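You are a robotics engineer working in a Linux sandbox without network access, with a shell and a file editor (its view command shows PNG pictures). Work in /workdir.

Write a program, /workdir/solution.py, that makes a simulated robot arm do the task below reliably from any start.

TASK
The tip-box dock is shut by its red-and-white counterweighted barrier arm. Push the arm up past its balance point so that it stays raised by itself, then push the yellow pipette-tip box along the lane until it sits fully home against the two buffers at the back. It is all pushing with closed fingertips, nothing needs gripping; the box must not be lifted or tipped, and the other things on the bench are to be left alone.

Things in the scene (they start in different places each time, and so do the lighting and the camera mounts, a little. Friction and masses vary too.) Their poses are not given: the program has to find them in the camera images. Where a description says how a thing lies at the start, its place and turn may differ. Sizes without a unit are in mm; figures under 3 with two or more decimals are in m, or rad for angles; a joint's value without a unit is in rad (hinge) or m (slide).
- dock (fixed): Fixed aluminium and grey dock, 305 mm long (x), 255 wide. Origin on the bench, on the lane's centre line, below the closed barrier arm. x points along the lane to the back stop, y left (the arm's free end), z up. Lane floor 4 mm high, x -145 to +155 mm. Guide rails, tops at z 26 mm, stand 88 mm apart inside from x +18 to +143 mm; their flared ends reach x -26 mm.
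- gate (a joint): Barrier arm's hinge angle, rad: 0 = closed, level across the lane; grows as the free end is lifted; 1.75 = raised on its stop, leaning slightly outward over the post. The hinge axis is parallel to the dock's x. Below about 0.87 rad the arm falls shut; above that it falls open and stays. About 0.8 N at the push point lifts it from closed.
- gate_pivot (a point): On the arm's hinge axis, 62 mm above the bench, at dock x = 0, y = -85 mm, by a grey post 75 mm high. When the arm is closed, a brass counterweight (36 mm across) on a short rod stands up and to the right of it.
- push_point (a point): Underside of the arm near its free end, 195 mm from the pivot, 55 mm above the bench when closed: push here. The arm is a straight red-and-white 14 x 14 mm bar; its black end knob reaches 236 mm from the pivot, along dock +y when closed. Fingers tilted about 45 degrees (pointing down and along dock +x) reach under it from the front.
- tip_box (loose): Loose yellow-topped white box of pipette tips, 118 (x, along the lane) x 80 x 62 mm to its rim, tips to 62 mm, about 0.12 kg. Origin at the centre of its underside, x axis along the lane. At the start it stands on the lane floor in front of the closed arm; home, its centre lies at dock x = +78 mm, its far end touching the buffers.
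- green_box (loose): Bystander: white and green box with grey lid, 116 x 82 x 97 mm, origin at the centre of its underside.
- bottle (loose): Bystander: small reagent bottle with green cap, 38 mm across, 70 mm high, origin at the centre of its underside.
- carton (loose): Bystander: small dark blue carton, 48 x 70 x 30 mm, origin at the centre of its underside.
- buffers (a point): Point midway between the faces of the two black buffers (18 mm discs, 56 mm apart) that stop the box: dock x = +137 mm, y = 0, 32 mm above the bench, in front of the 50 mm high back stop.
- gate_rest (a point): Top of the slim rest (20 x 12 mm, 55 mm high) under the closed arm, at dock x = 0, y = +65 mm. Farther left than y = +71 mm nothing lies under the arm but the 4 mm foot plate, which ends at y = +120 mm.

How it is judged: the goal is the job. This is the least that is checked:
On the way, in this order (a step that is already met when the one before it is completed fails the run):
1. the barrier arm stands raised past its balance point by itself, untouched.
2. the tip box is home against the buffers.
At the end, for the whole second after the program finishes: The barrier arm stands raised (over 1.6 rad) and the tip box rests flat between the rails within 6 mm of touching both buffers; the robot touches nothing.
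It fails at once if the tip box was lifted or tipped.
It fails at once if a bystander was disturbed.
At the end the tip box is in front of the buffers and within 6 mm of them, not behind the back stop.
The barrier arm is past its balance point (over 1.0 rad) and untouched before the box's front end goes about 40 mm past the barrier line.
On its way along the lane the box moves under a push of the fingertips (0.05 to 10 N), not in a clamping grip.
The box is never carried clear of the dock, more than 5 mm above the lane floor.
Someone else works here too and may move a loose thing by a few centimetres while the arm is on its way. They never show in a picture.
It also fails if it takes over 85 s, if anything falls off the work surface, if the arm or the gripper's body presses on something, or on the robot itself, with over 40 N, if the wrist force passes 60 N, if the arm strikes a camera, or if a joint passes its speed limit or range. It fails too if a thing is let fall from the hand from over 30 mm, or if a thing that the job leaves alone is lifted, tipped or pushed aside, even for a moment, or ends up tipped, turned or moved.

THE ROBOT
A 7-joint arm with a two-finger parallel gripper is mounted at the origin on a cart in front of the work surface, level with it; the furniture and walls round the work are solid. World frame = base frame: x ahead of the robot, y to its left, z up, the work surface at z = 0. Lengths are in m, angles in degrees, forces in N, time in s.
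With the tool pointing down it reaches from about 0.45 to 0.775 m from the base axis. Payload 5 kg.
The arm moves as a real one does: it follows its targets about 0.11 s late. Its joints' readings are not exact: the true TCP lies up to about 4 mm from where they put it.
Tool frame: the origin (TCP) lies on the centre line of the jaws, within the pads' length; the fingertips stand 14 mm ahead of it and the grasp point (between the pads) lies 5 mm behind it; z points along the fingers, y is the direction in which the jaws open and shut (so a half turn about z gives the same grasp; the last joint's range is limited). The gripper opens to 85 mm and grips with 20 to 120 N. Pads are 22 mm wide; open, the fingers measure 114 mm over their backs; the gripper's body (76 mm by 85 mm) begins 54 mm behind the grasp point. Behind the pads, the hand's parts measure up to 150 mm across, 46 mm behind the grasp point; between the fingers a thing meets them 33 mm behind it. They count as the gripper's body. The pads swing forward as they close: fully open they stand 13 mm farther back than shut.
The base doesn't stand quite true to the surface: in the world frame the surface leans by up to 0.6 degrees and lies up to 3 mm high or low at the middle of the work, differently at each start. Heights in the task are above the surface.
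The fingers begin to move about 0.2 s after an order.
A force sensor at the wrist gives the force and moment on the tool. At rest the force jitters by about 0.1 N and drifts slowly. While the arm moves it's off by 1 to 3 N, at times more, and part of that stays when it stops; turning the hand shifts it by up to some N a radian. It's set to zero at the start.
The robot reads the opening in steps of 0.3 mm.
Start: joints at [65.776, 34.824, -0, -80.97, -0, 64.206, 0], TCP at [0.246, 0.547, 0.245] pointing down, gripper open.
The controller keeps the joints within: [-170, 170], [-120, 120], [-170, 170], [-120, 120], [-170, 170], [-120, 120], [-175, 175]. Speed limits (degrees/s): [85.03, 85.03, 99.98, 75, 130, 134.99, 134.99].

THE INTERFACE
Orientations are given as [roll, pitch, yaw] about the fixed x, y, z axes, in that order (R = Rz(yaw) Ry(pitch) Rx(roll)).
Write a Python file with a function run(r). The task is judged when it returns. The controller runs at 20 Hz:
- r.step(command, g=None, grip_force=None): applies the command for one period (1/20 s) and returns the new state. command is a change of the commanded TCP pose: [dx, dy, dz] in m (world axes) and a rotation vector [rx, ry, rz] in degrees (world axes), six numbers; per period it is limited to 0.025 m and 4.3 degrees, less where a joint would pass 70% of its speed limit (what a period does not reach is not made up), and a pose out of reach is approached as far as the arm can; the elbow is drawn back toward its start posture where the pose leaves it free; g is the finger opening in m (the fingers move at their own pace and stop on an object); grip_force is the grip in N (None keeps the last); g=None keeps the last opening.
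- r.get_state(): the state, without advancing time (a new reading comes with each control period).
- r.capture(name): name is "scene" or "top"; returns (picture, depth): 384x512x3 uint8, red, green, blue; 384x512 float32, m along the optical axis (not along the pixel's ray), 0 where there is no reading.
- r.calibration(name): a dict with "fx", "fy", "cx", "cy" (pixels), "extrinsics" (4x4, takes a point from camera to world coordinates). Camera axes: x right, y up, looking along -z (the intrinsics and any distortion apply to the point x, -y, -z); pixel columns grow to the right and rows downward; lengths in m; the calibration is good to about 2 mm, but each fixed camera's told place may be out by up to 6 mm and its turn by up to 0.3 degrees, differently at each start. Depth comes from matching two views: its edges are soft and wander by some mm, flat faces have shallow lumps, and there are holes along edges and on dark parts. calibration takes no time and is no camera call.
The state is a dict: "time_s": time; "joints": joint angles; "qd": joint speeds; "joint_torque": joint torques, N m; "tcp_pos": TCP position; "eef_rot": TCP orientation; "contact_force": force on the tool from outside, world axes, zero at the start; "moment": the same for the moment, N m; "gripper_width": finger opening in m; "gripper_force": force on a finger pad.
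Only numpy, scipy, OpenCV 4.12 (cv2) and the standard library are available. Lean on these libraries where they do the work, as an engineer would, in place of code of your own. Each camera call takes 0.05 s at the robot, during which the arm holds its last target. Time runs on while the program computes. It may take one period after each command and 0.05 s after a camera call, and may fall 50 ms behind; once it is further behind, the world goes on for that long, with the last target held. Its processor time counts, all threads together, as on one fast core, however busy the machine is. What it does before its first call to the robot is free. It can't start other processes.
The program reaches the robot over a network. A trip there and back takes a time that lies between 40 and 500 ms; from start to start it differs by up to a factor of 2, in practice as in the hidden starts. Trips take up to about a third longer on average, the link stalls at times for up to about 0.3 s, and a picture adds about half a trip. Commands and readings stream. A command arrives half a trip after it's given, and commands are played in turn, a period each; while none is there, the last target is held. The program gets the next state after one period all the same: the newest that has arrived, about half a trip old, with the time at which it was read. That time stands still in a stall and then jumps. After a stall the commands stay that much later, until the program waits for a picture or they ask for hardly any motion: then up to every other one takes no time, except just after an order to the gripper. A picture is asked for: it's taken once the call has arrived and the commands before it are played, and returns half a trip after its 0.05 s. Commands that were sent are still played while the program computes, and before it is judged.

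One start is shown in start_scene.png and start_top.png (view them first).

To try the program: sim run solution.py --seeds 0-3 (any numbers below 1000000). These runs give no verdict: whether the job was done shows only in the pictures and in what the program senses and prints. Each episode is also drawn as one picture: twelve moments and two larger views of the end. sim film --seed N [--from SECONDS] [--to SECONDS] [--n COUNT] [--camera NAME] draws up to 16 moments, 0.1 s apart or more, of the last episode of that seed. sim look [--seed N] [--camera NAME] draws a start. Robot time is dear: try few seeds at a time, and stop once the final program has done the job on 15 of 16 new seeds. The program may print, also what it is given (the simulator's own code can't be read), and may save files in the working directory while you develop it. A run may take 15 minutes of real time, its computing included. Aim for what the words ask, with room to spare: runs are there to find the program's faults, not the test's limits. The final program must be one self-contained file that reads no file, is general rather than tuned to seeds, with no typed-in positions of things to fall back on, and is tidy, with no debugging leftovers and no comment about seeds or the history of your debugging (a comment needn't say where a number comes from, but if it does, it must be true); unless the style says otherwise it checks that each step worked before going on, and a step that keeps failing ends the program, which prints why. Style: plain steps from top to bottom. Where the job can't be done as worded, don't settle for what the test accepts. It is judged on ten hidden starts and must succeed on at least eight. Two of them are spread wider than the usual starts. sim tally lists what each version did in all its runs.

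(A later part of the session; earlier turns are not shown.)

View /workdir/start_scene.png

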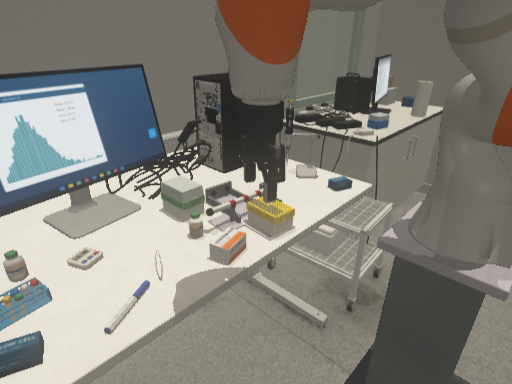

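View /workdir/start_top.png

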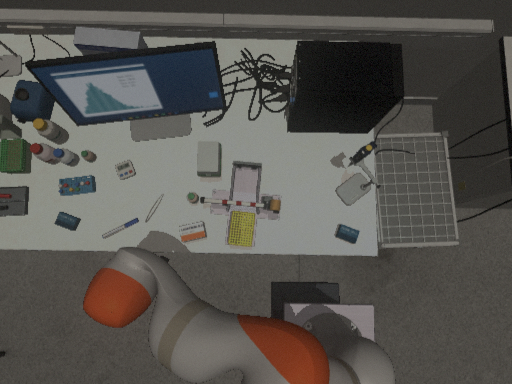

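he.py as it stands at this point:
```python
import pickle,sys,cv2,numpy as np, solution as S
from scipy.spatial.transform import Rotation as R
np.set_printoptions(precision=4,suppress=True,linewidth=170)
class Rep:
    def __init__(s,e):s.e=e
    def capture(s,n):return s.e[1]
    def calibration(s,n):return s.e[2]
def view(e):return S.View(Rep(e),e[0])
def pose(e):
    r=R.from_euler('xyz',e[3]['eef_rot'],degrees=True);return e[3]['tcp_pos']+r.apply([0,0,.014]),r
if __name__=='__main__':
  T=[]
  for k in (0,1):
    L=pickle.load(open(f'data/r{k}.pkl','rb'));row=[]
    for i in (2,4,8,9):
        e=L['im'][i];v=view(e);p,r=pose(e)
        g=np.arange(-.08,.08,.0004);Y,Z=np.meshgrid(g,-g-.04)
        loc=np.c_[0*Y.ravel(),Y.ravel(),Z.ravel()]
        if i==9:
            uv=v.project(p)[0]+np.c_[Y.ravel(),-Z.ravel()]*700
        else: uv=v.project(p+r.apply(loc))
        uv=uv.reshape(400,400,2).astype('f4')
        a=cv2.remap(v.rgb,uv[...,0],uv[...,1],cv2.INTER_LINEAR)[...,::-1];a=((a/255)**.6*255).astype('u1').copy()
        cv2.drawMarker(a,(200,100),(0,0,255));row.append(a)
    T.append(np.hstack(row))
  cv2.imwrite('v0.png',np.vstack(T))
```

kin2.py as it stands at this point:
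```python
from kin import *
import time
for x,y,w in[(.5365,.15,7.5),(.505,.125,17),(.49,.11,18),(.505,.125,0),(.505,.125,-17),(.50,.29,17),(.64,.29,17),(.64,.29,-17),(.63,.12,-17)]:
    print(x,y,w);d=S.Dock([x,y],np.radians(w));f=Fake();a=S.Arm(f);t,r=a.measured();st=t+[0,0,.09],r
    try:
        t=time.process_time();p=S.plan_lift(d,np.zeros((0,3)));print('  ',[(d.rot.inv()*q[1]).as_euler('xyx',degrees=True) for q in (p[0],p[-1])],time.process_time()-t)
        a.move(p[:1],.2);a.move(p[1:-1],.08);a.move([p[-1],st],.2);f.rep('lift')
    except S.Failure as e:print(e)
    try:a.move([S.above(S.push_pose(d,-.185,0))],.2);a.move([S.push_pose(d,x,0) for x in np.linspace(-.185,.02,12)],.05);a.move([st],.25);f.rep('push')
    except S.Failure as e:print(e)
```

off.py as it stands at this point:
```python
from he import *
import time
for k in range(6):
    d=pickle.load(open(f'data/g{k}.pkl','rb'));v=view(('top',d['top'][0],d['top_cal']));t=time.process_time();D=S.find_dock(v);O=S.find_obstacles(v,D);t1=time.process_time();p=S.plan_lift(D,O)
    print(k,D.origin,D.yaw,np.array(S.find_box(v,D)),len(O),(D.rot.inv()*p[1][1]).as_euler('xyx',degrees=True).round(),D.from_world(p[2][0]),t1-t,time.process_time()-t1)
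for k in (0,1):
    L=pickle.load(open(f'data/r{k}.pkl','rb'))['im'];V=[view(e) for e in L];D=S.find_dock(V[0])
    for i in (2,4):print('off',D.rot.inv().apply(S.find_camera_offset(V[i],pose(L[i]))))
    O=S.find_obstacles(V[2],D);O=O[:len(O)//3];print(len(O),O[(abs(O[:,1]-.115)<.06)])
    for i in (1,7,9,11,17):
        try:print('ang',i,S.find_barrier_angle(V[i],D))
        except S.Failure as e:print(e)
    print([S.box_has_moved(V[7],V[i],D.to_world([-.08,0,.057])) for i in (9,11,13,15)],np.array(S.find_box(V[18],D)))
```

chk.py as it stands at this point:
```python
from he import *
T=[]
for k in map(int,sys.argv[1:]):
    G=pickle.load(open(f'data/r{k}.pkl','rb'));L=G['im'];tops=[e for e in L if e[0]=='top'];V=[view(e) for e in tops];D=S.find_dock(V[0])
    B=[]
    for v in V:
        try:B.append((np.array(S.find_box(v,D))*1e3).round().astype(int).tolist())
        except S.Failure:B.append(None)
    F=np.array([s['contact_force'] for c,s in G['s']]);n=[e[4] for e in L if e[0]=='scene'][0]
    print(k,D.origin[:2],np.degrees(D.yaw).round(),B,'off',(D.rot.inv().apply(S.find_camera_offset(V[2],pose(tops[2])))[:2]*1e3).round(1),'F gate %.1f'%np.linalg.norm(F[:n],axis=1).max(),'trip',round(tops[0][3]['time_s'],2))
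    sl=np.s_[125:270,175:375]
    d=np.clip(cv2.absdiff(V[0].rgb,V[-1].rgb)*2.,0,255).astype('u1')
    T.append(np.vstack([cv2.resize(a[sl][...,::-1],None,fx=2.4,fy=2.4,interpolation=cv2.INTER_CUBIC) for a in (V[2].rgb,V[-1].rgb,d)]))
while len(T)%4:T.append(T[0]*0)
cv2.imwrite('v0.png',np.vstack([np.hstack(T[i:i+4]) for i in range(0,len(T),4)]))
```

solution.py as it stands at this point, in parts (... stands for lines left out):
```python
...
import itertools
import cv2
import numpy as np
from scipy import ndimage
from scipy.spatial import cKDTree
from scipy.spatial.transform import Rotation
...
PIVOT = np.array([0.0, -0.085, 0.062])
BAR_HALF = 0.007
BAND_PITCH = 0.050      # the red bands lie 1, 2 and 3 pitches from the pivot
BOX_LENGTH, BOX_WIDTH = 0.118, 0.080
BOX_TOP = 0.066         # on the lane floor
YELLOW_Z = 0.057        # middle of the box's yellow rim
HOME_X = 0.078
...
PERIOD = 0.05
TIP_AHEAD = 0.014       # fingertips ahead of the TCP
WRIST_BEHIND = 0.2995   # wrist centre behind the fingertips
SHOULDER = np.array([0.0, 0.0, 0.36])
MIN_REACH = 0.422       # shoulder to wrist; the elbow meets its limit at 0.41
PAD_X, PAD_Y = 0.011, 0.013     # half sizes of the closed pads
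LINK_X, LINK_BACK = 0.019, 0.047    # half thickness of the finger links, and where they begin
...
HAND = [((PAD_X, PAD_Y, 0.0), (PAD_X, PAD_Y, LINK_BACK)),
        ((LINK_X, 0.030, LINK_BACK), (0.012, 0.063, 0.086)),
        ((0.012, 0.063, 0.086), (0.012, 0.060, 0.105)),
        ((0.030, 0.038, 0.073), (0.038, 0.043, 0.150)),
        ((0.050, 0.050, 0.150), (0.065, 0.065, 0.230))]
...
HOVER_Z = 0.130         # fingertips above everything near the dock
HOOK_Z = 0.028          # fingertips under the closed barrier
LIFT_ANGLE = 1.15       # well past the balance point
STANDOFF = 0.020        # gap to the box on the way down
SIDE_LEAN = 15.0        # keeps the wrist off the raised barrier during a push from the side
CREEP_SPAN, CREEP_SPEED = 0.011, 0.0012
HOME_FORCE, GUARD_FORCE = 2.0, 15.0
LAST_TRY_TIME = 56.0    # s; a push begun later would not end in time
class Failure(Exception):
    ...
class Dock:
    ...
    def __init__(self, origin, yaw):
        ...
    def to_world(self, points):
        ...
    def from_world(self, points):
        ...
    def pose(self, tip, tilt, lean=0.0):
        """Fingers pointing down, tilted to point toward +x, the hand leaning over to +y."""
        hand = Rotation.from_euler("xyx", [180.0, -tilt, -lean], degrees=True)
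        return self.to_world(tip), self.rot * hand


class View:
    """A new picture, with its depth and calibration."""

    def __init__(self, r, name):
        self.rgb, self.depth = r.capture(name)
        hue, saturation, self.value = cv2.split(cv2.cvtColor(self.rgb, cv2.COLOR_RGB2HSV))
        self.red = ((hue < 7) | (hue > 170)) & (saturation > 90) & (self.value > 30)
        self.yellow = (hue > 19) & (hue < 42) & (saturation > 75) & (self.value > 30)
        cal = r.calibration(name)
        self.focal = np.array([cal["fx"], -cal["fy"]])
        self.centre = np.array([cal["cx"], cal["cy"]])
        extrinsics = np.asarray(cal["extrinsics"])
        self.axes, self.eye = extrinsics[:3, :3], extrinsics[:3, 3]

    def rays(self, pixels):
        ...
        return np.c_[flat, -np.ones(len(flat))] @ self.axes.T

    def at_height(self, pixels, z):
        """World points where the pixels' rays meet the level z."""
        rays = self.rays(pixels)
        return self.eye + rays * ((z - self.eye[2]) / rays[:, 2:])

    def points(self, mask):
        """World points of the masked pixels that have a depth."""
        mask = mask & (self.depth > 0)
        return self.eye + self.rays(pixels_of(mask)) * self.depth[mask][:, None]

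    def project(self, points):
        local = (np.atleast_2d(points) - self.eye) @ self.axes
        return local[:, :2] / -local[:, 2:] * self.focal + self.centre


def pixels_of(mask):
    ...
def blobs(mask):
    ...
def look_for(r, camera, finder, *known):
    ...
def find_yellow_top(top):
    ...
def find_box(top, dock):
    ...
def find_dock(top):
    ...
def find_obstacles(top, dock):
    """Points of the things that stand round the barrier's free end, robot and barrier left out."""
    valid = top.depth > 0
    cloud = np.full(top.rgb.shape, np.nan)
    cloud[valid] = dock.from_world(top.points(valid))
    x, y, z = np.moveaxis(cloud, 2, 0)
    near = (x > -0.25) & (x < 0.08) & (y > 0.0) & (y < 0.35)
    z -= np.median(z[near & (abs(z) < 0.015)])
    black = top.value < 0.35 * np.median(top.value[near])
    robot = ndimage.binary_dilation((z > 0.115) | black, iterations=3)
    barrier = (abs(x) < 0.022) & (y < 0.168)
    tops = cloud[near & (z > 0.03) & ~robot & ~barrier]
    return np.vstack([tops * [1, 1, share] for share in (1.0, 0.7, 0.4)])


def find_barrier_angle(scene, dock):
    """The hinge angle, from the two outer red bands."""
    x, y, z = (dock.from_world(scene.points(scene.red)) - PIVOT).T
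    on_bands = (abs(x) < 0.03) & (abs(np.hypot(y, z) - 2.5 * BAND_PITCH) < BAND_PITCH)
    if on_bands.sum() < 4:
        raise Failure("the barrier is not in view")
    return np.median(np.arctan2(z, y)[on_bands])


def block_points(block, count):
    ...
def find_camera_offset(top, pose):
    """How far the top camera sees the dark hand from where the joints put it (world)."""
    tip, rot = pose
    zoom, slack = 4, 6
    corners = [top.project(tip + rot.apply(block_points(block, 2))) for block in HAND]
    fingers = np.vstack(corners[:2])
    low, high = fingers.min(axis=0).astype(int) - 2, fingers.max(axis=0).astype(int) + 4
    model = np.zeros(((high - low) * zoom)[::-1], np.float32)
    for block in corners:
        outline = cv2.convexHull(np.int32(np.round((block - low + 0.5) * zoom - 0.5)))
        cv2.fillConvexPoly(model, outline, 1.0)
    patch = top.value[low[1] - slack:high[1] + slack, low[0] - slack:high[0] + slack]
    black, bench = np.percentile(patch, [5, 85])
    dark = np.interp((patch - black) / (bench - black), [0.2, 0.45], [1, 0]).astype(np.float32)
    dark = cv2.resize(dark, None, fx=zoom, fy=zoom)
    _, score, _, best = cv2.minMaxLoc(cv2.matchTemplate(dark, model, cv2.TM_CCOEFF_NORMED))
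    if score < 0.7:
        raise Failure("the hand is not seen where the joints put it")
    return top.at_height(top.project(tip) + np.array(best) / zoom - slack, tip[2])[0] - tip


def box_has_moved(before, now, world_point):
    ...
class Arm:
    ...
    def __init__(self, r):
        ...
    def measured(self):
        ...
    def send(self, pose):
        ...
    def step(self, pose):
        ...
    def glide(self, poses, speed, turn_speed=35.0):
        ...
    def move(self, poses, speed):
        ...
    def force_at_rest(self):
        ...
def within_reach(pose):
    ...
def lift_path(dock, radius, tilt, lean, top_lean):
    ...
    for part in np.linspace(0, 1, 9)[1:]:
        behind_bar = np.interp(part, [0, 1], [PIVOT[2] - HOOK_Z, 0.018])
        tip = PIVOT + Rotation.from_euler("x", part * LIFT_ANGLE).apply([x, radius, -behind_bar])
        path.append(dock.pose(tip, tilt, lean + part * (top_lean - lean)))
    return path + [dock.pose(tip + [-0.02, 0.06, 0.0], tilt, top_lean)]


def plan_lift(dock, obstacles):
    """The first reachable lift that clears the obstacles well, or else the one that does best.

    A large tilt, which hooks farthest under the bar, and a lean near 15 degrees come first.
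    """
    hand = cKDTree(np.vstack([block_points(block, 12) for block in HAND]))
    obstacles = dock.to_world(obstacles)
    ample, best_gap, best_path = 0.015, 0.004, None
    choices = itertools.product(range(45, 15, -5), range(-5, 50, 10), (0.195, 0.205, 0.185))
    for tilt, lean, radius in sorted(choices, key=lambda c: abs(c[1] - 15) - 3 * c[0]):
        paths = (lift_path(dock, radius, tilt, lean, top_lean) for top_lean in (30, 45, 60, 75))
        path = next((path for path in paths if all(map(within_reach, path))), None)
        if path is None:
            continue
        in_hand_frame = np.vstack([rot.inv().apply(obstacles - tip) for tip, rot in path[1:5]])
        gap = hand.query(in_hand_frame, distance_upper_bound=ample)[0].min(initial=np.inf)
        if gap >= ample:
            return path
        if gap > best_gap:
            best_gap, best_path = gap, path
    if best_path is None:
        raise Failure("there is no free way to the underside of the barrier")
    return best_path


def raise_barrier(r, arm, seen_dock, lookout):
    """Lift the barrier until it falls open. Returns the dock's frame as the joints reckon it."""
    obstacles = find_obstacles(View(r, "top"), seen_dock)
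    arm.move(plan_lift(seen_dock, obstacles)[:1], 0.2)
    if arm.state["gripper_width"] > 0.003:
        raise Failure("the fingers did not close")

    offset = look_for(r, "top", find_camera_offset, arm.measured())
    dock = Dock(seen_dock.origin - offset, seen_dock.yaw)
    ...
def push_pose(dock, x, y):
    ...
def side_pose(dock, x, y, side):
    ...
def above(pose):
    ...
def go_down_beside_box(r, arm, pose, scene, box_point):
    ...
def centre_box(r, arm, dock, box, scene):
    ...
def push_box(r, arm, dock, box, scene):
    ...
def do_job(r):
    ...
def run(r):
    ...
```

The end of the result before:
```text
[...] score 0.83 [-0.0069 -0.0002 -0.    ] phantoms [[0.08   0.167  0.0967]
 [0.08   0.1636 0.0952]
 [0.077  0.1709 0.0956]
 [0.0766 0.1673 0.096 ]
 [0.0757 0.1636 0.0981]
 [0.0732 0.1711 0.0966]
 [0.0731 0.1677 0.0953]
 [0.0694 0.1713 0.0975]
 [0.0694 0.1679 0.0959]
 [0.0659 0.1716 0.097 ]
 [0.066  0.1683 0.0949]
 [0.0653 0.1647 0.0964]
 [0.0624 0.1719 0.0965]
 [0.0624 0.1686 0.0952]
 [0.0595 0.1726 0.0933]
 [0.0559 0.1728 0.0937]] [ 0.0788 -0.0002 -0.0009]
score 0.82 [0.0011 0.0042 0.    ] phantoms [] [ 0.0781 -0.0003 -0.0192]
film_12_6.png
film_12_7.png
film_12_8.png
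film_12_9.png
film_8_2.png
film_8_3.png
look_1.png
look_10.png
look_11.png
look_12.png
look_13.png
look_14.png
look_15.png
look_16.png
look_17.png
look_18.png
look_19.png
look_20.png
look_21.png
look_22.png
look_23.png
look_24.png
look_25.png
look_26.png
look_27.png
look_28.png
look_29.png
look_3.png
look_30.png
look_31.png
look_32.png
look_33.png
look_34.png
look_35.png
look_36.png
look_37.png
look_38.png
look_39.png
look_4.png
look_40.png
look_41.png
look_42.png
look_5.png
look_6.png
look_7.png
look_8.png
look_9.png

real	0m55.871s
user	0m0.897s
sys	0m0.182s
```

```bash
cd /workdir; python3 - <<'E'
import cv2,numpy as np
T=[]
for i in range(3,43):
    a=cv2.imread(f'pics/look_{i}.png');a=cv2.resize(a[120:275,160:340],None,fx=1.35,fy=1.35,interpolation=cv2.INTER_CUBIC);cv2.putText(a,str(97+i),(3,15),0,.55,(0,0,255),2);T.append(a)
cv2.imwrite('v0.png',np.vstack([np.hstack(T[i:i+8]) for i in range(0,40,8)]))
E
```

View /workdir/v0.png

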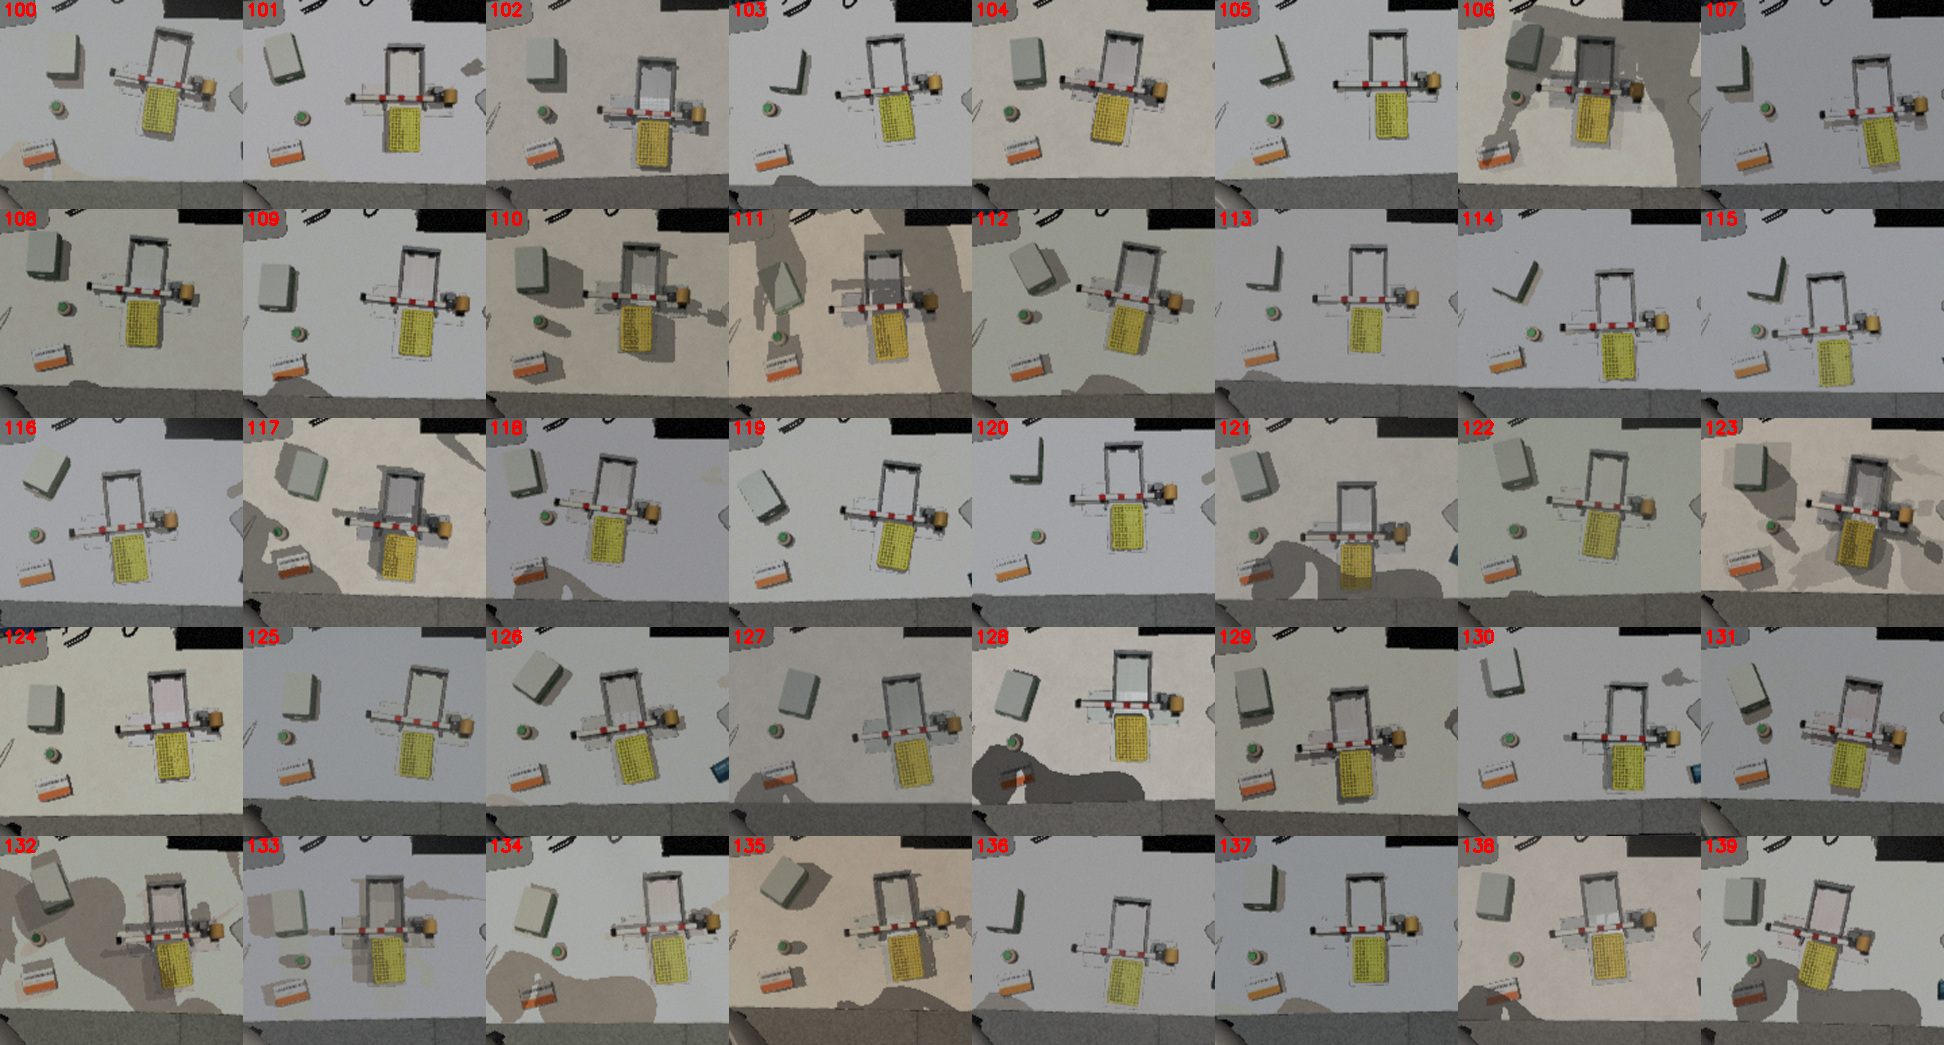

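```bash
cd /workdir; python3 - <<'E'
s=open('solution.py').read()
def R(a,b):
    global s
    assert s.count(a)==1,a
    s=s.replace(a,b)
R('''    """A new picture, with its depth and calibration."""
''','''    """A new picture, white-balanced on the bench, with its depth and calibration."""
''')
R('''        self.rgb, self.depth = r.capture(name)
''','''        picture, self.depth = r.capture(name)
        sample = picture[::4, ::4].reshape(-1, 3)
        brightness = sample.min(axis=1)
        white = np.median(sample[brightness >= np.percentile(brightness, 80)], axis=0)
        self.rgb = cv2.transform(picture, np.diag(white.mean() / white))
''')
R("""    black = top.value < 0.35 * np.median(top.value[near])
    robot = ndimage.binary_dilation((z > 0.115) | black, iterations=3)
""","""    robot = ndimage.binary_dilation(z > 0.115, iterations=4)
""")
R("""    valid = top.depth > 0
    cloud = np.full(top.rgb.shape, np.nan)
    cloud[valid] = dock.from_world(top.points(valid))
""","""    cloud = dock.from_world(top.cloud().reshape(-1, 3)).reshape(top.rgb.shape)
""")
R('''    def points(self, mask):
        """World points of the masked pixels that have a depth."""
        mask = mask & (self.depth > 0)
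        return self.eye + self.rays(pixels_of(mask)) * self.depth[mask][:, None]
''','''    def cloud(self):
        """The world point at each pixel, NaN where there is no depth."""
        rays = self.rays(pixels_of(np.ones_like(self.red))).reshape(self.rgb.shape)
        return self.eye + rays * np.where(self.depth > 0, self.depth, np.nan)[..., None]
''')
R("scene.points(scene.red)","scene.cloud()[scene.red]")
R("""    patch = top.value[low[1] - slack:high[1] + slack, low[0] - slack:high[0] + slack]
    black, bench = np.percentile(patch, [5, 85])
    dark = np.interp((patch - black) / (bench - black), [0.2, 0.45], [1, 0]).astype(np.float32)
""","""    window = np.s_[low[1] - slack:high[1] + slack, low[0] - slack:high[0] + slack]
    black, bench = np.percentile(top.value[window], [5, 85])
    dark = np.interp((top.value[window] - black) / (bench - black), [0.2, 0.45], [1, 0])
    dark[top.cloud()[window][..., 2] < 0.025] = 0       # shadows on the bench
""")
R("cv2.resize(dark, None","cv2.resize(dark.astype(np.float32), None")
R("score < 0.7","score < 0.55")
R("(hue > 19) & (hue < 42)","(hue > 20) & (hue < 40)")
open('solution.py','w').write(s)
E
cat > off2.py <<'E'
from he import *
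m=cv2.minMaxLoc
def mm(a):
    x=m(a);print('score %.2f'%x[1],end=' ');return x
cv2.minMaxLoc=mm
for k in range(6):
    L=pickle.load(open(f'data/r{k}.pkl','rb'))['im'];tops=[e for e in L if e[0]=='top'];D=S.find_dock(view(tops[0]))
    e=tops[2 if k>1 else 1];v=view(e);O=S.find_obstacles(v,D);O=O[:len(O)//3]
    print(D.rot.inv().apply(S.find_camera_offset(v,pose(e))),'phantoms',O[(abs(O[:,1]-.115)<.058)&(O[:,0]<0)],np.array(S.find_box(view(tops[-1]),D)),S.find_barrier_angle(view([e for e in L if e[0]=='scene'][-1]),D))
c=tops[0][2]
for i in range(3,43):
    im=cv2.imread(f'pics/look_{i}.png')[...,::-1].copy();v=view(('top',(im,np.zeros((384,512),'f4')),c));h=cv2.cvtColor(v.rgb,cv2.COLOR_RGB2HSV)
    try:
        D=S.find_dock(v);b=next(S.blobs(v.yellow));P=v.at_height(S.pixels_of(b),.057)
        print(97+i,D.origin[:2],'%5.1f'%np.degrees(D.yaw),np.array(S.find_box(v,D)),np.sqrt(12*np.linalg.eigvalsh(np.cov(P[:,:2].T))),np.percentile(h[b],[5,50,95],axis=0).T.ravel()[:5].round())
    except S.Failure as e:print(97+i,e)
E
python3 off2.py; for s in 111 135 128 123 106 133; do sim look --seed $s --camera scene; done
```

```text
score 0.82 [-0.0015  0.0041  0.    ] phantoms [] [ 0.0787 -0.0016 -0.0223] 1.7630222783002638
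score 0.86 [-0.0052 -0.0042  0.    ] phantoms [] [ 0.0803  0.0018 -0.0018] 1.6965376597966204
score 0.82 [-0.0059 -0.0006 -0.    ] phantoms [] [ 0.0794 -0.0005 -0.0025] 1.6718183861986347
score 0.82 [-0.0061  0.0018 -0.    ] phantoms [] [0.0802 0.0004 0.0063] 1.7287049892011437
score 0.82 [-0.0069 -0.0002 -0.    ] phantoms [] [ 0.0788 -0.0003  0.0028] 1.7043538162479681
score 0.82 [0.0011 0.0042 0.    ] phantoms [] [ 0.0779 -0.0003 -0.0211] 1.7780571216268188
100 [0.5828 0.1912] -10.6 [-0.0758  0.0011  0.079 ] [0.083  0.1187] [ 24.  29.  30.  93. 123.]
101 [0.5398 0.1958]  -0.2 [-0.0838  0.0068 -0.0123] [0.083  0.1177] [ 25.  29.  30. 111. 151.]
102 [0.4995 0.1835]  -3.1 [-0.0799 -0.0002  0.0188] [0.0834 0.1203] [ 24.  26.  27.  89. 136.]
103 [0.5631 0.1986]   6.3 [-0.0765 -0.0045  0.0345] [0.0841 0.1198] [ 26.  30.  30. 100. 147.]
104 [0.5693 0.2475]  -7.6 [-0.0858  0.0034 -0.029 ] [0.0839 0.1214] [ 24.  25.  26. 105. 149.]
105 [0.5785 0.1657]   1.1 [-0.0845 -0.0026  0.0096] [0.0847 0.1183] [ 26.  30.  30. 104. 149.]
106 [0.5584 0.2719]  -2.8 [-0.0758 -0.0045 -0.0476] [0.0847 0.1218] [ 24.  25.  26.  98. 145.]
107 [0.507  0.1643]   5.0 [-0.0828 -0.0048  0.0708] [0.0841 0.1212] [ 26.  29.  30. 101. 151.]
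108 [0.5824 0.2504]  -5.3 [-0.0871 -0.0057  0.0432] [0.0841 0.1218] [ 25.  27.  29. 106. 148.]
109 [0.5529 0.166 ]  -5.1 [-0.0813 -0.0033 -0.0072] [0.0845 0.1198] [ 25.  28.  30. 108. 149.]
110 [0.5677 0.2231]  -2.3 [-0.0863  0.0044  0.056 ] [0.0821 0.1215] [ 24.  25.  26.  99. 145.]
111 [0.5403 0.2128]   3.8 [-0.0787 -0.0048  0.0505] [0.0841 0.1209] [ 24.  25.  27.  93. 140.]
112 [0.5658 0.2056]  -9.4 [-0.0882  0.0005 -0.0465] [0.0835 0.1197] [ 23.  25.  27. 105. 149.]
113 [0.5602 0.2226]   0.0 [-0.0815  0.0066 -0.0507] [0.082  0.1169] [ 26.  30.  30.  95. 133.]
114 [0.4905 0.2069]   2.7 [-0.081   0.0022  0.0054] [0.0848 0.1198] [ 26.  29.  30. 102. 151.]
115 [0.48  0.289]   5.7 [-0.0898 -0.0048 -0.0045] [0.0836 0.1194] [ 26.  29.  30.  86. 123.]
116 [0.5094 0.2935]   6.7 [-0.0831  0.0014  0.0113] [0.0851 0.1203] [ 25.  29.  30.  96. 132.]
117 [0.5105 0.2101]  -5.1 [-0.0806 -0.0019 -0.0188] [0.0828 0.118 ] [ 25.  26.  26. 100. 145.]
118 [0.5569 0.3021]  -7.4 [-0.0812 -0.0059  0.0597] [0.0833 0.1189] [ 25.  29.  30. 110. 152.]
119 [0.5387 0.1846]  -6.4 [-0.0784 -0.0057 -0.0659] [0.0832 0.1202] [ 25.  29.  30. 103. 144.]
120 [0.5929 0.2202]   2.6 [-0.0809  0.0014 -0.0131] [0.084  0.1194] [ 26.  29.  30. 103. 149.]
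121 [0.4837 0.2525]   0.8 [-0.0797  0.004  -0.0225] [0.0814 0.1163] [ 24.  25.  26.  91. 130.]
122 [0.5684 0.2446]  -5.4 [-0.0783 -0.0007 -0.0665] [0.0834 0.1199] [ 23.  26.  28.  85. 120.]
123 [0.5526 0.202 ]  -8.0 [-0.0878  0.0043 -0.0373] [0.0838 0.1198] [ 24.  25.  26. 101. 148.]
124 [0.5391 0.1733]   4.9 [-0.0802  0.0058  0.0171] [0.0829 0.1206] [ 25.  28.  30.  92. 144.]
125 [0.5476 0.1546]  -8.3 [-0.0879  0.003   0.0602] [0.0842 0.1184] [ 26.  29.  30.  96. 128.]
126 [0.5356 0.2539]   9.6 [-0.0889 -0.0048  0.0663] [0.0854 0.1214] [ 24.  28.  30. 104. 149.]
127 [0.5236 0.1507]   7.7 [-0.0848  0.0017  0.03  ] [0.0845 0.1193] [ 25.  26.  28.  92. 135.]
128 [0.5932 0.2046]  -1.2 [-0.0888  0.0012  0.0549] [0.0841 0.1202] [ 25.  25.  26. 102. 150.]
129 [0.4899 0.2596]   5.7 [-0.0798  0.0046 -0.0428] [0.0844 0.1224] [ 24.  27.  28. 108. 148.]
130 [0.5047 0.1763]  -1.5 [-0.0785  0.0004  0.001 ] [0.0845 0.1175] [ 27.  30.  30. 108. 150.]
131 [0.5188 0.2191]  -8.9 [-0.0877  0.006   0.0118] [0.0831 0.1201] [ 25.  29.  30. 109. 151.]
132 [0.5337 0.1714]   4.9 [-0.0762  0.0024  0.051 ] [0.0842 0.119 ] [ 21.  25.  27. 108. 150.]
133 [0.5504 0.25  ]   1.6 [-0.0807 -0.0025  0.0538] [0.0838 0.1201] [ 23.  28.  30.  99. 139.]
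134 [0.557  0.1464]   5.4 [-0.086   0.0045 -0.0107] [0.0852 0.1209] [ 23.  28.  30.  88. 118.]
135 [0.5621 0.1757]   7.9 [-0.0854 -0.0036 -0.0035] [0.0835 0.1166] [ 23.  25.  26.  93. 134.]
136 [0.4881 0.2162]  -5.2 [-0.0762  0.0005 -0.0545] [0.082  0.1159] [ 27.  30.  31.  84. 116.]
137 [0.554 0.226]   2.7 [-0.083  -0.0002 -0.0593] [0.0848 0.1203] [ 26.  29.  30. 109. 152.]
138 [0.5572 0.2377]   7.4 [-0.0771  0.0006 -0.0129] [0.0817 0.1172] [ 24.  25.  26.  86. 120.]
139 [0.5295 0.3124] -11.0 [-0.0751 -0.0055 -0.0306] [0.0835 0.1193] [ 23.  26.  28. 102. 140.]
picture: /workdir/pics/look_43.png
picture: /workdir/pics/look_44.png
picture: /workdir/pics/look_45.png
picture: /workdir/pics/look_46.png
picture: /workdir/pics/look_47.png
picture: /workdir/pics/look_48.png
```

```bash
cd /workdir; cat >> harness.py <<'E'

_plan = plan_lift
def plan_lift(d, o):
    p = _plan(d, o); hand = cKDTree(np.vstack([block_points(b, 12) for b in HAND])); w = d.to_world(o)
    print('plan', [(d.rot.inv() * q[1]).as_euler('xyx', degrees=True).round() for q in (p[0], p[-1])], d.from_world(p[2][0]),
          'gap %.4f' % min(hand.query(rot.inv().apply(w - tip))[0].min() for tip, rot in p[1:5]))
    return p
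E
cat solution.py harness.py > dev.py; sim run dev.py --seeds 115,118,128,135 || echo fail
```

```text
seed 115: ran (41.82 s, 0.23 s of it while the program computed)
  peaks (forces smoothed over 0.04 s; joint_speed as a share of its limit): {'wrist_N': 5.1, 'joint_speed': 0.42}
  printed:
    plan [array([ -0.,  45., 165.]), array([  0.,  45., 150.])] [-0.001  0.1    0.028] gap 0.0154
    plan [array([ -0.,  45., 165.]), array([  0.,  45., 150.])] [-0.001  0.1    0.028] gap 0.0154
    Barrier at 1.72 rad.
    Box at x -89.0 mm, y -4.3 mm, turned -0.009 rad.
    Buffers felt -0.0 mm from where they were expected.
    Box at x 79.9 mm, y 0.2 mm, turned -0.020 rad.
    Done: the barrier is raised and the tip box is home.
    log 6
seed 118: ran (43.25 s, 0.33 s of it while the program computed)
  peaks (forces smoothed over 0.04 s; joint_speed as a share of its limit): {'wrist_N': 5.35, 'joint_speed': 0.37}
  printed:
    plan [array([  0.,  40., 175.]), array([  0.,  40., 150.])] [-0.0034  0.1     0.028 ] gap 0.0158
    plan [array([  0.,  40., 175.]), array([  0.,  40., 150.])] [-0.0034  0.1     0.028 ] gap 0.0155
    Barrier at 1.74 rad.
    Box at x -81.4 mm, y -5.9 mm, turned 0.060 rad.
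    Buffers felt +1.1 mm from where they were expected.
    Box at x 79.0 mm, y -0.2 mm, turned -0.016 rad.
    Done: the barrier is raised and the tip box is home.
    log 9
seed 128: ran (42.97 s, 0.25 s of it while the program computed)
  peaks (forces smoothed over 0.04 s; joint_speed as a share of its limit): {'wrist_N': 4.28, 'joint_speed': 0.41}
  printed:
    plan [array([ -0.,  45., 165.]), array([  0.,  45., 150.])] [-0.001  0.11   0.028] gap 0.0309
    plan [array([ -0.,  45., 165.]), array([  0.,  45., 150.])] [-0.001  0.11   0.028] gap 0.0309
    Barrier at 1.71 rad.
    Box at x -87.8 mm, y 1.5 mm, turned 0.036 rad.
    Buffers felt +1.4 mm from where they were expected.
    Box at x 78.0 mm, y 1.1 mm, turned -0.013 rad.
    Done: the barrier is raised and the tip box is home.
    log 7
seed 135: ran (42.87 s, 0.19 s of it while the program computed)
  peaks (forces smoothed over 0.04 s; joint_speed as a share of its limit): {'wrist_N': 5.52, 'joint_speed': 0.5}
  printed:
    plan [array([ -0.,  45., 145.]), array([ -0.,  45., 120.])] [-0.001  0.11   0.028] gap 0.0569
    plan [array([ -0.,  45., 145.]), array([  0.,  45., 135.])] [-0.001  0.11   0.028] gap 0.0569
    Barrier at 1.67 rad.
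    Box at x -85.8 mm, y -3.8 mm, turned -0.004 rad.
    Buffers felt -1.4 mm from where they were expected.
    Box at x 78.8 mm, y 1.5 mm, turned -0.009 rad.
    Done: the barrier is raised and the tip box is home.
    log 8
seed 115 drawn, picture: /workdir/pics/film_16_115.png
seed 118 drawn, picture: /workdir/pics/film_16_118.png
seed 128 drawn, picture: /workdir/pics/film_16_128.png
seed 135 drawn, picture: /workdir/pics/film_16_135.png
4 run
```

```bash
cd /workdir; sed -i 's/V\[2\].rgb,V\[-1\]/V[2].rgb,V[-1]/' chk.py; python3 chk.py 6 9 7 8; sim film --seed 118 --from 5.5 --to 14 --n 12 --camera top
```

View /workdir/v0.png

```text
6 [0.4832 0.2772] 5.0 [[-89, -4, -11], [-89, -4, -9], [-89, -4, -12], [-89, -4, -11], [-89, -4, -9], [80, 0, -20]] off [-9.1  1.5] F gate 4.3 trip 0.25
9 [0.5591 0.2757] -7.0 [[-81, -6, 58], [-81, -6, 62], [-81, -6, 44], [-81, -6, 52], [-81, -6, 60], [79, 0, -16]] off [-8.2  2.2] F gate 3.3 trip 0.17
7 [0.5705 0.1786] -3.0 [[-88, 1, 49], [-87, 1, 53], [-88, 2, 37], [-88, 1, 36], [-88, 1, 36], [78, 1, -13]] off [-5.2  2.4] F gate 4.7 trip 0.17
8 [0.5419 0.1549] 9.0 [[-86, -4, -10], [-86, -4, -11], [-86, -4, -13], [-86, -4, -9], [-86, -4, -4], [79, 1, -9]] off [-9.1 -3.1] F gate 3.6 trip 0.31
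picture: /workdir/pics/part_0_118.png
```

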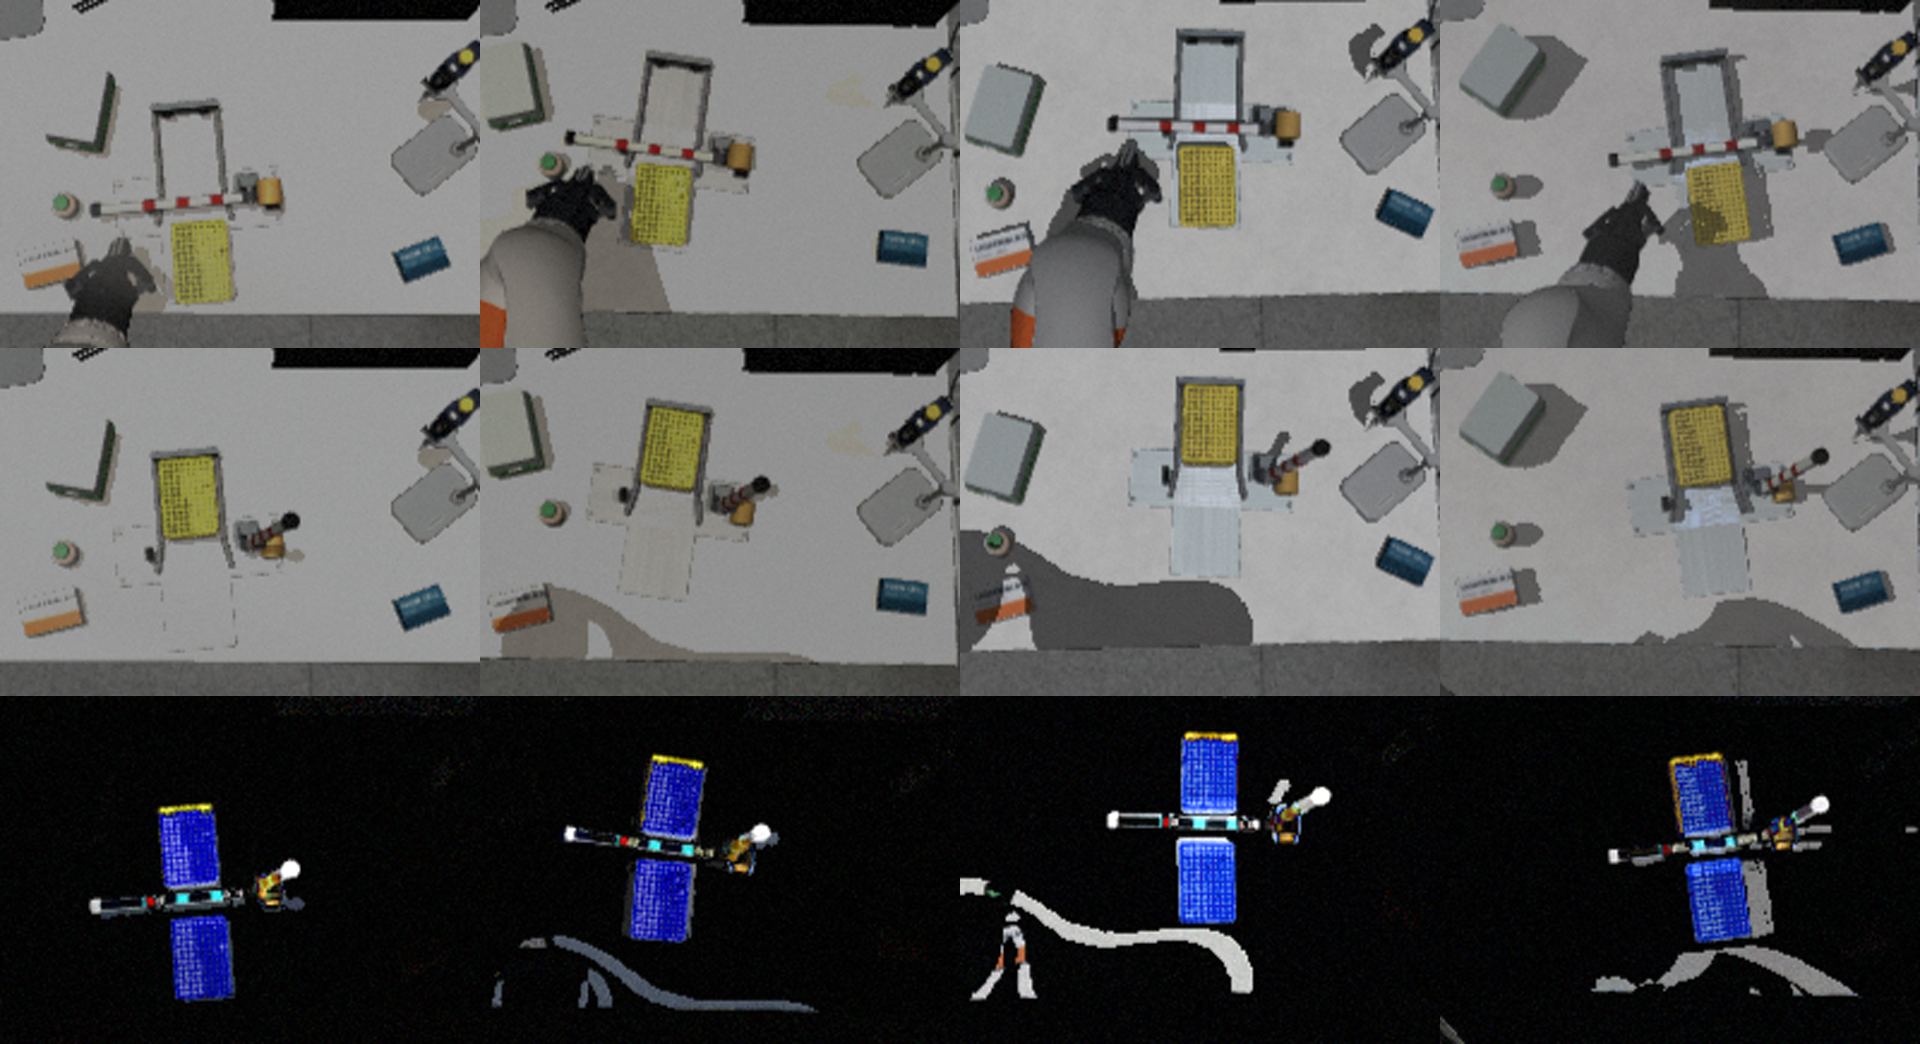

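```bash
cd /workdir; python3 - <<'E'
s=open('solution.py').read()
def R(a,b):
    global s
    assert s.count(a)==1,a
    s=s.replace(a,b)
R("""        in_hand_frame = np.vstack([rot.inv().apply(obstacles - tip) for tip, rot in path[1:5]])
""","""        low_poses = path[1:6] + [((path[1][0] + path[2][0]) / 2, path[1][1])]
        in_hand_frame = np.vstack([rot.inv().apply(obstacles - tip) for tip, rot in low_poses])
""")
open('solution.py','w').write(s)
E
cat > bot.py <<'E'
import solution as S,numpy as np,time
from scipy.spatial import cKDTree
hand=cKDTree(np.vstack([S.block_points(b,12) for b in S.HAND]))
g=np.mgrid[-.02:.021:.004,-.02:.021:.004].reshape(2,-1).T;g=g[np.hypot(*g.T)<.021];B=np.c_[g,np.where(np.hypot(*g.T)<.013,.07,.058)]
g=np.mgrid[-.14:-.02:.004,0:.046:.004].reshape(2,-1).T;X=np.c_[g,np.full(len(g),.066)]
d=S.Dock([.54,.29],0)
for x in (-.03,-.05,-.07,-.09,-.12):
  o=[]
  for y in (.13,.145,.16,.175,.19):
    O=np.vstack([B+[x,y,0],X]);O=np.vstack([O*[1,1,k] for k in (1,.7,.4)]);t=time.process_time()
    try:
        p=S.plan_lift(d,O);e=(d.rot.inv()*p[0][1]).as_euler('xyx',degrees=True)
        o.append('%2.0f/%3.0f/%3.0f gap%3.0f'%(e[1],(360-e[2])%360-180,d.from_world(p[1][0])[1]*1e3,1e3*min(hand.query(r.inv().apply(d.to_world(O)-q))[0].min() for q,r in p[1:6])))
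    except S.Failure:o.append('none'.ljust(17))
    o[-1]+=' %.1fs'%(time.process_time()-t)
  print(x,o)
E
python3 bot.py
cat > inject.py <<'E'

_raise = raise_barrier
def raise_barrier(r, arm, seen, lookout):
    global lift_path
    if seen.origin[0] > 0.51:
        lp = lift_path
        lift_path = lambda d, radius, tilt, lean, top: lp(d, 0.195, 25, 45, 75)
    dock = _raise(r, arm, seen, lookout)
    before = View(r, 'scene')
    x, y, t = find_box(View(r, 'top'), seen)
    side = 1 if seen.origin[0] < 0.51 else -1
    a = side_pose(dock, x - 0.012, y + side * 0.06, side); b = side_pose(dock, x - 0.012, y + side * 0.012, side)
    arm.move([above(a)], 0.25); arm.move([a], 0.08); arm.move([b], 0.04); arm.glide([a, above(a)], 0.15)
    arm.move([lookout], 0.3)
    print('injected; moved:', box_has_moved(before, View(r, 'scene'), dock.to_world([x, y, YELLOW_Z])))
    return dock
E
cat solution.py harness.py inject.py > dev.py; sim run dev.py --seeds 115,126
```

```text
-0.03 ['none              0.3s', '20/ -5/100 gap  7 0.2s', '20/ -5/100 gap 14 0.2s', '35/  5/100 gap 17 0.1s', '45/  5/110 gap 19 0.0s']
-0.05 ['none              0.2s', '20/ -5/100 gap  4 0.2s', '20/ -5/100 gap 14 0.2s', '30/ -5/110 gap 16 0.1s', '40/ -5/120 gap 15 0.1s']
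-0.07 ['none              0.2s', '20/ -5/100 gap  4 0.2s', '20/ -5/100 gap 14 0.2s', '30/ -5/110 gap 16 0.1s', '35/  5/100 gap 18 0.1s']
-0.09 ['20/ -5/100 gap  4 0.2s', '20/ -5/100 gap 10 0.2s', '20/ -5/100 gap 14 0.2s', '30/ -5/110 gap 16 0.1s', '35/  5/100 gap 18 0.1s']
-0.12 ['20/ 15/110 gap 19 0.2s', '20/ 15/110 gap 17 0.2s', '30/ -5/110 gap 16 0.1s', '35/  5/100 gap 18 0.1s', '40/ -5/120 gap 16 0.1s']
seed 115: ran (64.94 s, 0.26 s of it while the program computed)
  peaks (forces smoothed over 0.04 s; joint_speed as a share of its limit): {'wrist_N': 5.2, 'joint_speed': 0.49}
  printed:
    plan [array([ -0.,  45., 165.]), array([  0.,  45., 150.])] [-0.001  0.1    0.028] gap 0.0154
    plan [array([ -0.,  45., 165.]), array([  0.,  45., 150.])] [-0.001  0.1    0.028] gap 0.0154
    injected; moved: True
    Barrier at 1.72 rad.
    Box at x -86.4 mm, y -29.3 mm, turned 0.047 rad.
    Box at x -85.9 mm, y -2.2 mm, turned 0.002 rad.
    Buffers felt -0.0 mm from where they were expected.
    Box at x 79.5 mm, y 1.2 mm, turned 0.009 rad.
    Done: the barrier is raised and the tip box is home.
    log 10
seed 126: ran (63.01 s, 0.13 s of it while the program computed)
  peaks (forces smoothed over 0.04 s; joint_speed as a share of its limit): {'wrist_N': 5.66, 'joint_speed': 0.57}
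  printed:
    plan [array([ -0.,  25., 135.]), array([  0.,  25., 105.])] [-0.0107  0.11    0.028 ] gap 0.0261
    plan [array([ -0.,  25., 135.]), array([  0.,  25., 105.])] [-0.0107  0.11    0.028 ] gap 0.0261
    injected; moved: True
    Barrier at 1.69 rad.
    Box at x -81.2 mm, y 19.5 mm, turned -0.116 rad.
    Box at x -81.2 mm, y 5.6 mm, turned -0.109 rad.
    Buffers felt -3.8 mm from where they were expected.
    Box at x 78.7 mm, y 2.6 mm, turned 0.018 rad.
    Done: the barrier is raised and the tip box is home.
    log 11
seed 115 drawn, picture: /workdir/pics/film_18_115.png
seed 126 drawn, picture: /workdir/pics/film_18_126.png
2 run
```

```bash
cd /workdir; python3 - <<'E'
s=open('solution.py').read()
a=s.index('def plan_lift');b=s.index('def raise_barrier')
s=s[:a]+'''def plan_lift(dock, obstacles):
    """The reachable lift with the most room to the obstacles, up to 15 mm.

    Then comes a large tilt, which hooks farthest under the bar, then a lean near 15 degrees.
    """
    hand = cKDTree(np.vstack([block_points(block, 12) for block in HAND]))
    obstacles = dock.to_world(obstacles)
    ample, least = 0.015, 0.003
    best_score, best_path = -np.inf, None
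    for tilt, lean, radius in itertools.product(range(45, 15, -5), range(-5, 50, 10),
                                                (0.195, 0.205, 0.185)):
        preference = 0.00025 * tilt - 0.00004 * abs(lean - 15)
        if ample + preference <= best_score:
            continue
        paths = (lift_path(dock, radius, tilt, lean, top_lean) for top_lean in (30, 45, 60, 75))
        path = next((path for path in paths if all(map(within_reach, path))), None)
        if path is None:
            continue
        low_poses = path[1:6] + [((path[1][0] + path[2][0]) / 2, path[1][1])]
        in_hand_frame = np.vstack([rot.inv().apply(obstacles - tip) for tip, rot in low_poses])
        gap = hand.query(in_hand_frame, distance_upper_bound=ample)[0].min(initial=ample)
        if gap > least and gap + preference > best_score:
            best_score, best_path = gap + preference, path
    if best_path is None:
        raise Failure("there is no free way to the underside of the barrier")
    return best_path


'''+s[b:]
open('solution.py','w').write(s)
E
python3 bot.py; python3 kin2.py | grep -v max; python3 off.py | head -6 | cut -c1-130; sim film --seed 115 --from 31 --to 41 --n 6 --camera scene
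```

View /workdir/pics/film_18_115.png

```text
-0.03 ['none              0.3s', '35/ -5/100 gap  4 0.2s', '20/ -5/100 gap 14 0.2s', '40/  5/100 gap 15 0.1s', '45/ 15/100 gap 15 0.0s']
-0.05 ['none              0.2s', '20/ -5/100 gap  4 0.2s', '20/ -5/100 gap 14 0.2s', '30/ -5/110 gap 16 0.1s', '40/  5/100 gap 15 0.1s']
-0.07 ['none              0.2s', '25/ -5/100 gap  4 0.2s', '20/ -5/100 gap 14 0.2s', '30/ -5/110 gap 16 0.1s', '40/  5/100 gap 15 0.1s']
-0.09 ['20/ -5/100 gap  4 0.2s', '20/ -5/100 gap 10 0.2s', '20/ -5/100 gap 14 0.2s', '30/ -5/110 gap 16 0.1s', '40/  5/100 gap 15 0.1s']
-0.12 ['25/ -5/110 gap 17 0.2s', '25/ -5/110 gap 18 0.2s', '30/ -5/110 gap 16 0.1s', '35/  5/100 gap 18 0.1s', '40/  5/100 gap 15 0.1s']
0.5365 0.15 7.5
   [array([ -0.,  45., 145.]), array([ -0.,  45., 120.])] 0.064060762
0.505 0.125 17
   [array([  0.,  30., 135.]), array([  0.,  30., 105.])] 0.07193168500000002
0.49 0.11 18
   [array([ -0.,  20., 135.]), array([ -0.,  20., 135.])] 0.10424491000000002
0.505 0.125 0
   [array([ -0.,  45., 145.]), array([  0.,  45., 120.])] 0.01588595299999973
0.505 0.125 -17
   [array([ -0.,  45., 165.]), array([ -0.,  45., 150.])] 0.007117155999999625
0.5 0.29 17
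   [array([ -0.,  45., 165.]), array([  0.,  45., 150.])] 0.010542057999999965
0.64 0.29 17
   [array([ -0.,  45., 165.]), array([  0.,  45., 150.])] 0.004634883999999673
0.64 0.29 -17
   [array([ -0.,  45., 165.]), array([ -0.,  45., 150.])] 0.00475783399999985
0.63 0.12 -17
   [array([ -0.,  45., 165.]), array([ -0.,  45., 150.])] 0.004620953999999955
0 [0.5436 0.2489 0.    ] -0.1704574272744066 [-0.0797  0.0025 -0.0672] 4464 [ -0.  45. 165.] [-0.001  0.11   0.028] 0.187451854999
1 [0.5661 0.1587 0.    ] -0.19727000335101655 [-0.0772  0.005   0.0506] 4977 [ -0.  45. 165.] [-0.001  0.11   0.028] 0.09362841399
2 [0.5263 0.1912 0.    ] 0.005926424017317654 [-0.0864 -0.0006 -0.0397] 2544 [ -0.  45. 165.] [-0.001  0.11   0.028] 0.06550004000
3 [0.5349 0.1492 0.    ] 0.13311016067208695 [-0.0847  0.0004 -0.032 ] 2523 [ -0.  45. 145.] [-0.001  0.11   0.028] 0.076532209000
4 [0.5376 0.163  0.    ] -0.10217802844482124 [-0.0876 -0.0003 -0.0908] 3510 [ -0.  45. 165.] [-0.001  0.11   0.028] 0.06673510000
5 [0.6021 0.1711 0.    ] -0.1740716249413947 [-0.0805 -0.001  -0.0476] 3768 [ -0.  45. 165.] [-0.001  0.11   0.028] 0.078435452999
picture: /workdir/pics/part_1_115.png
```

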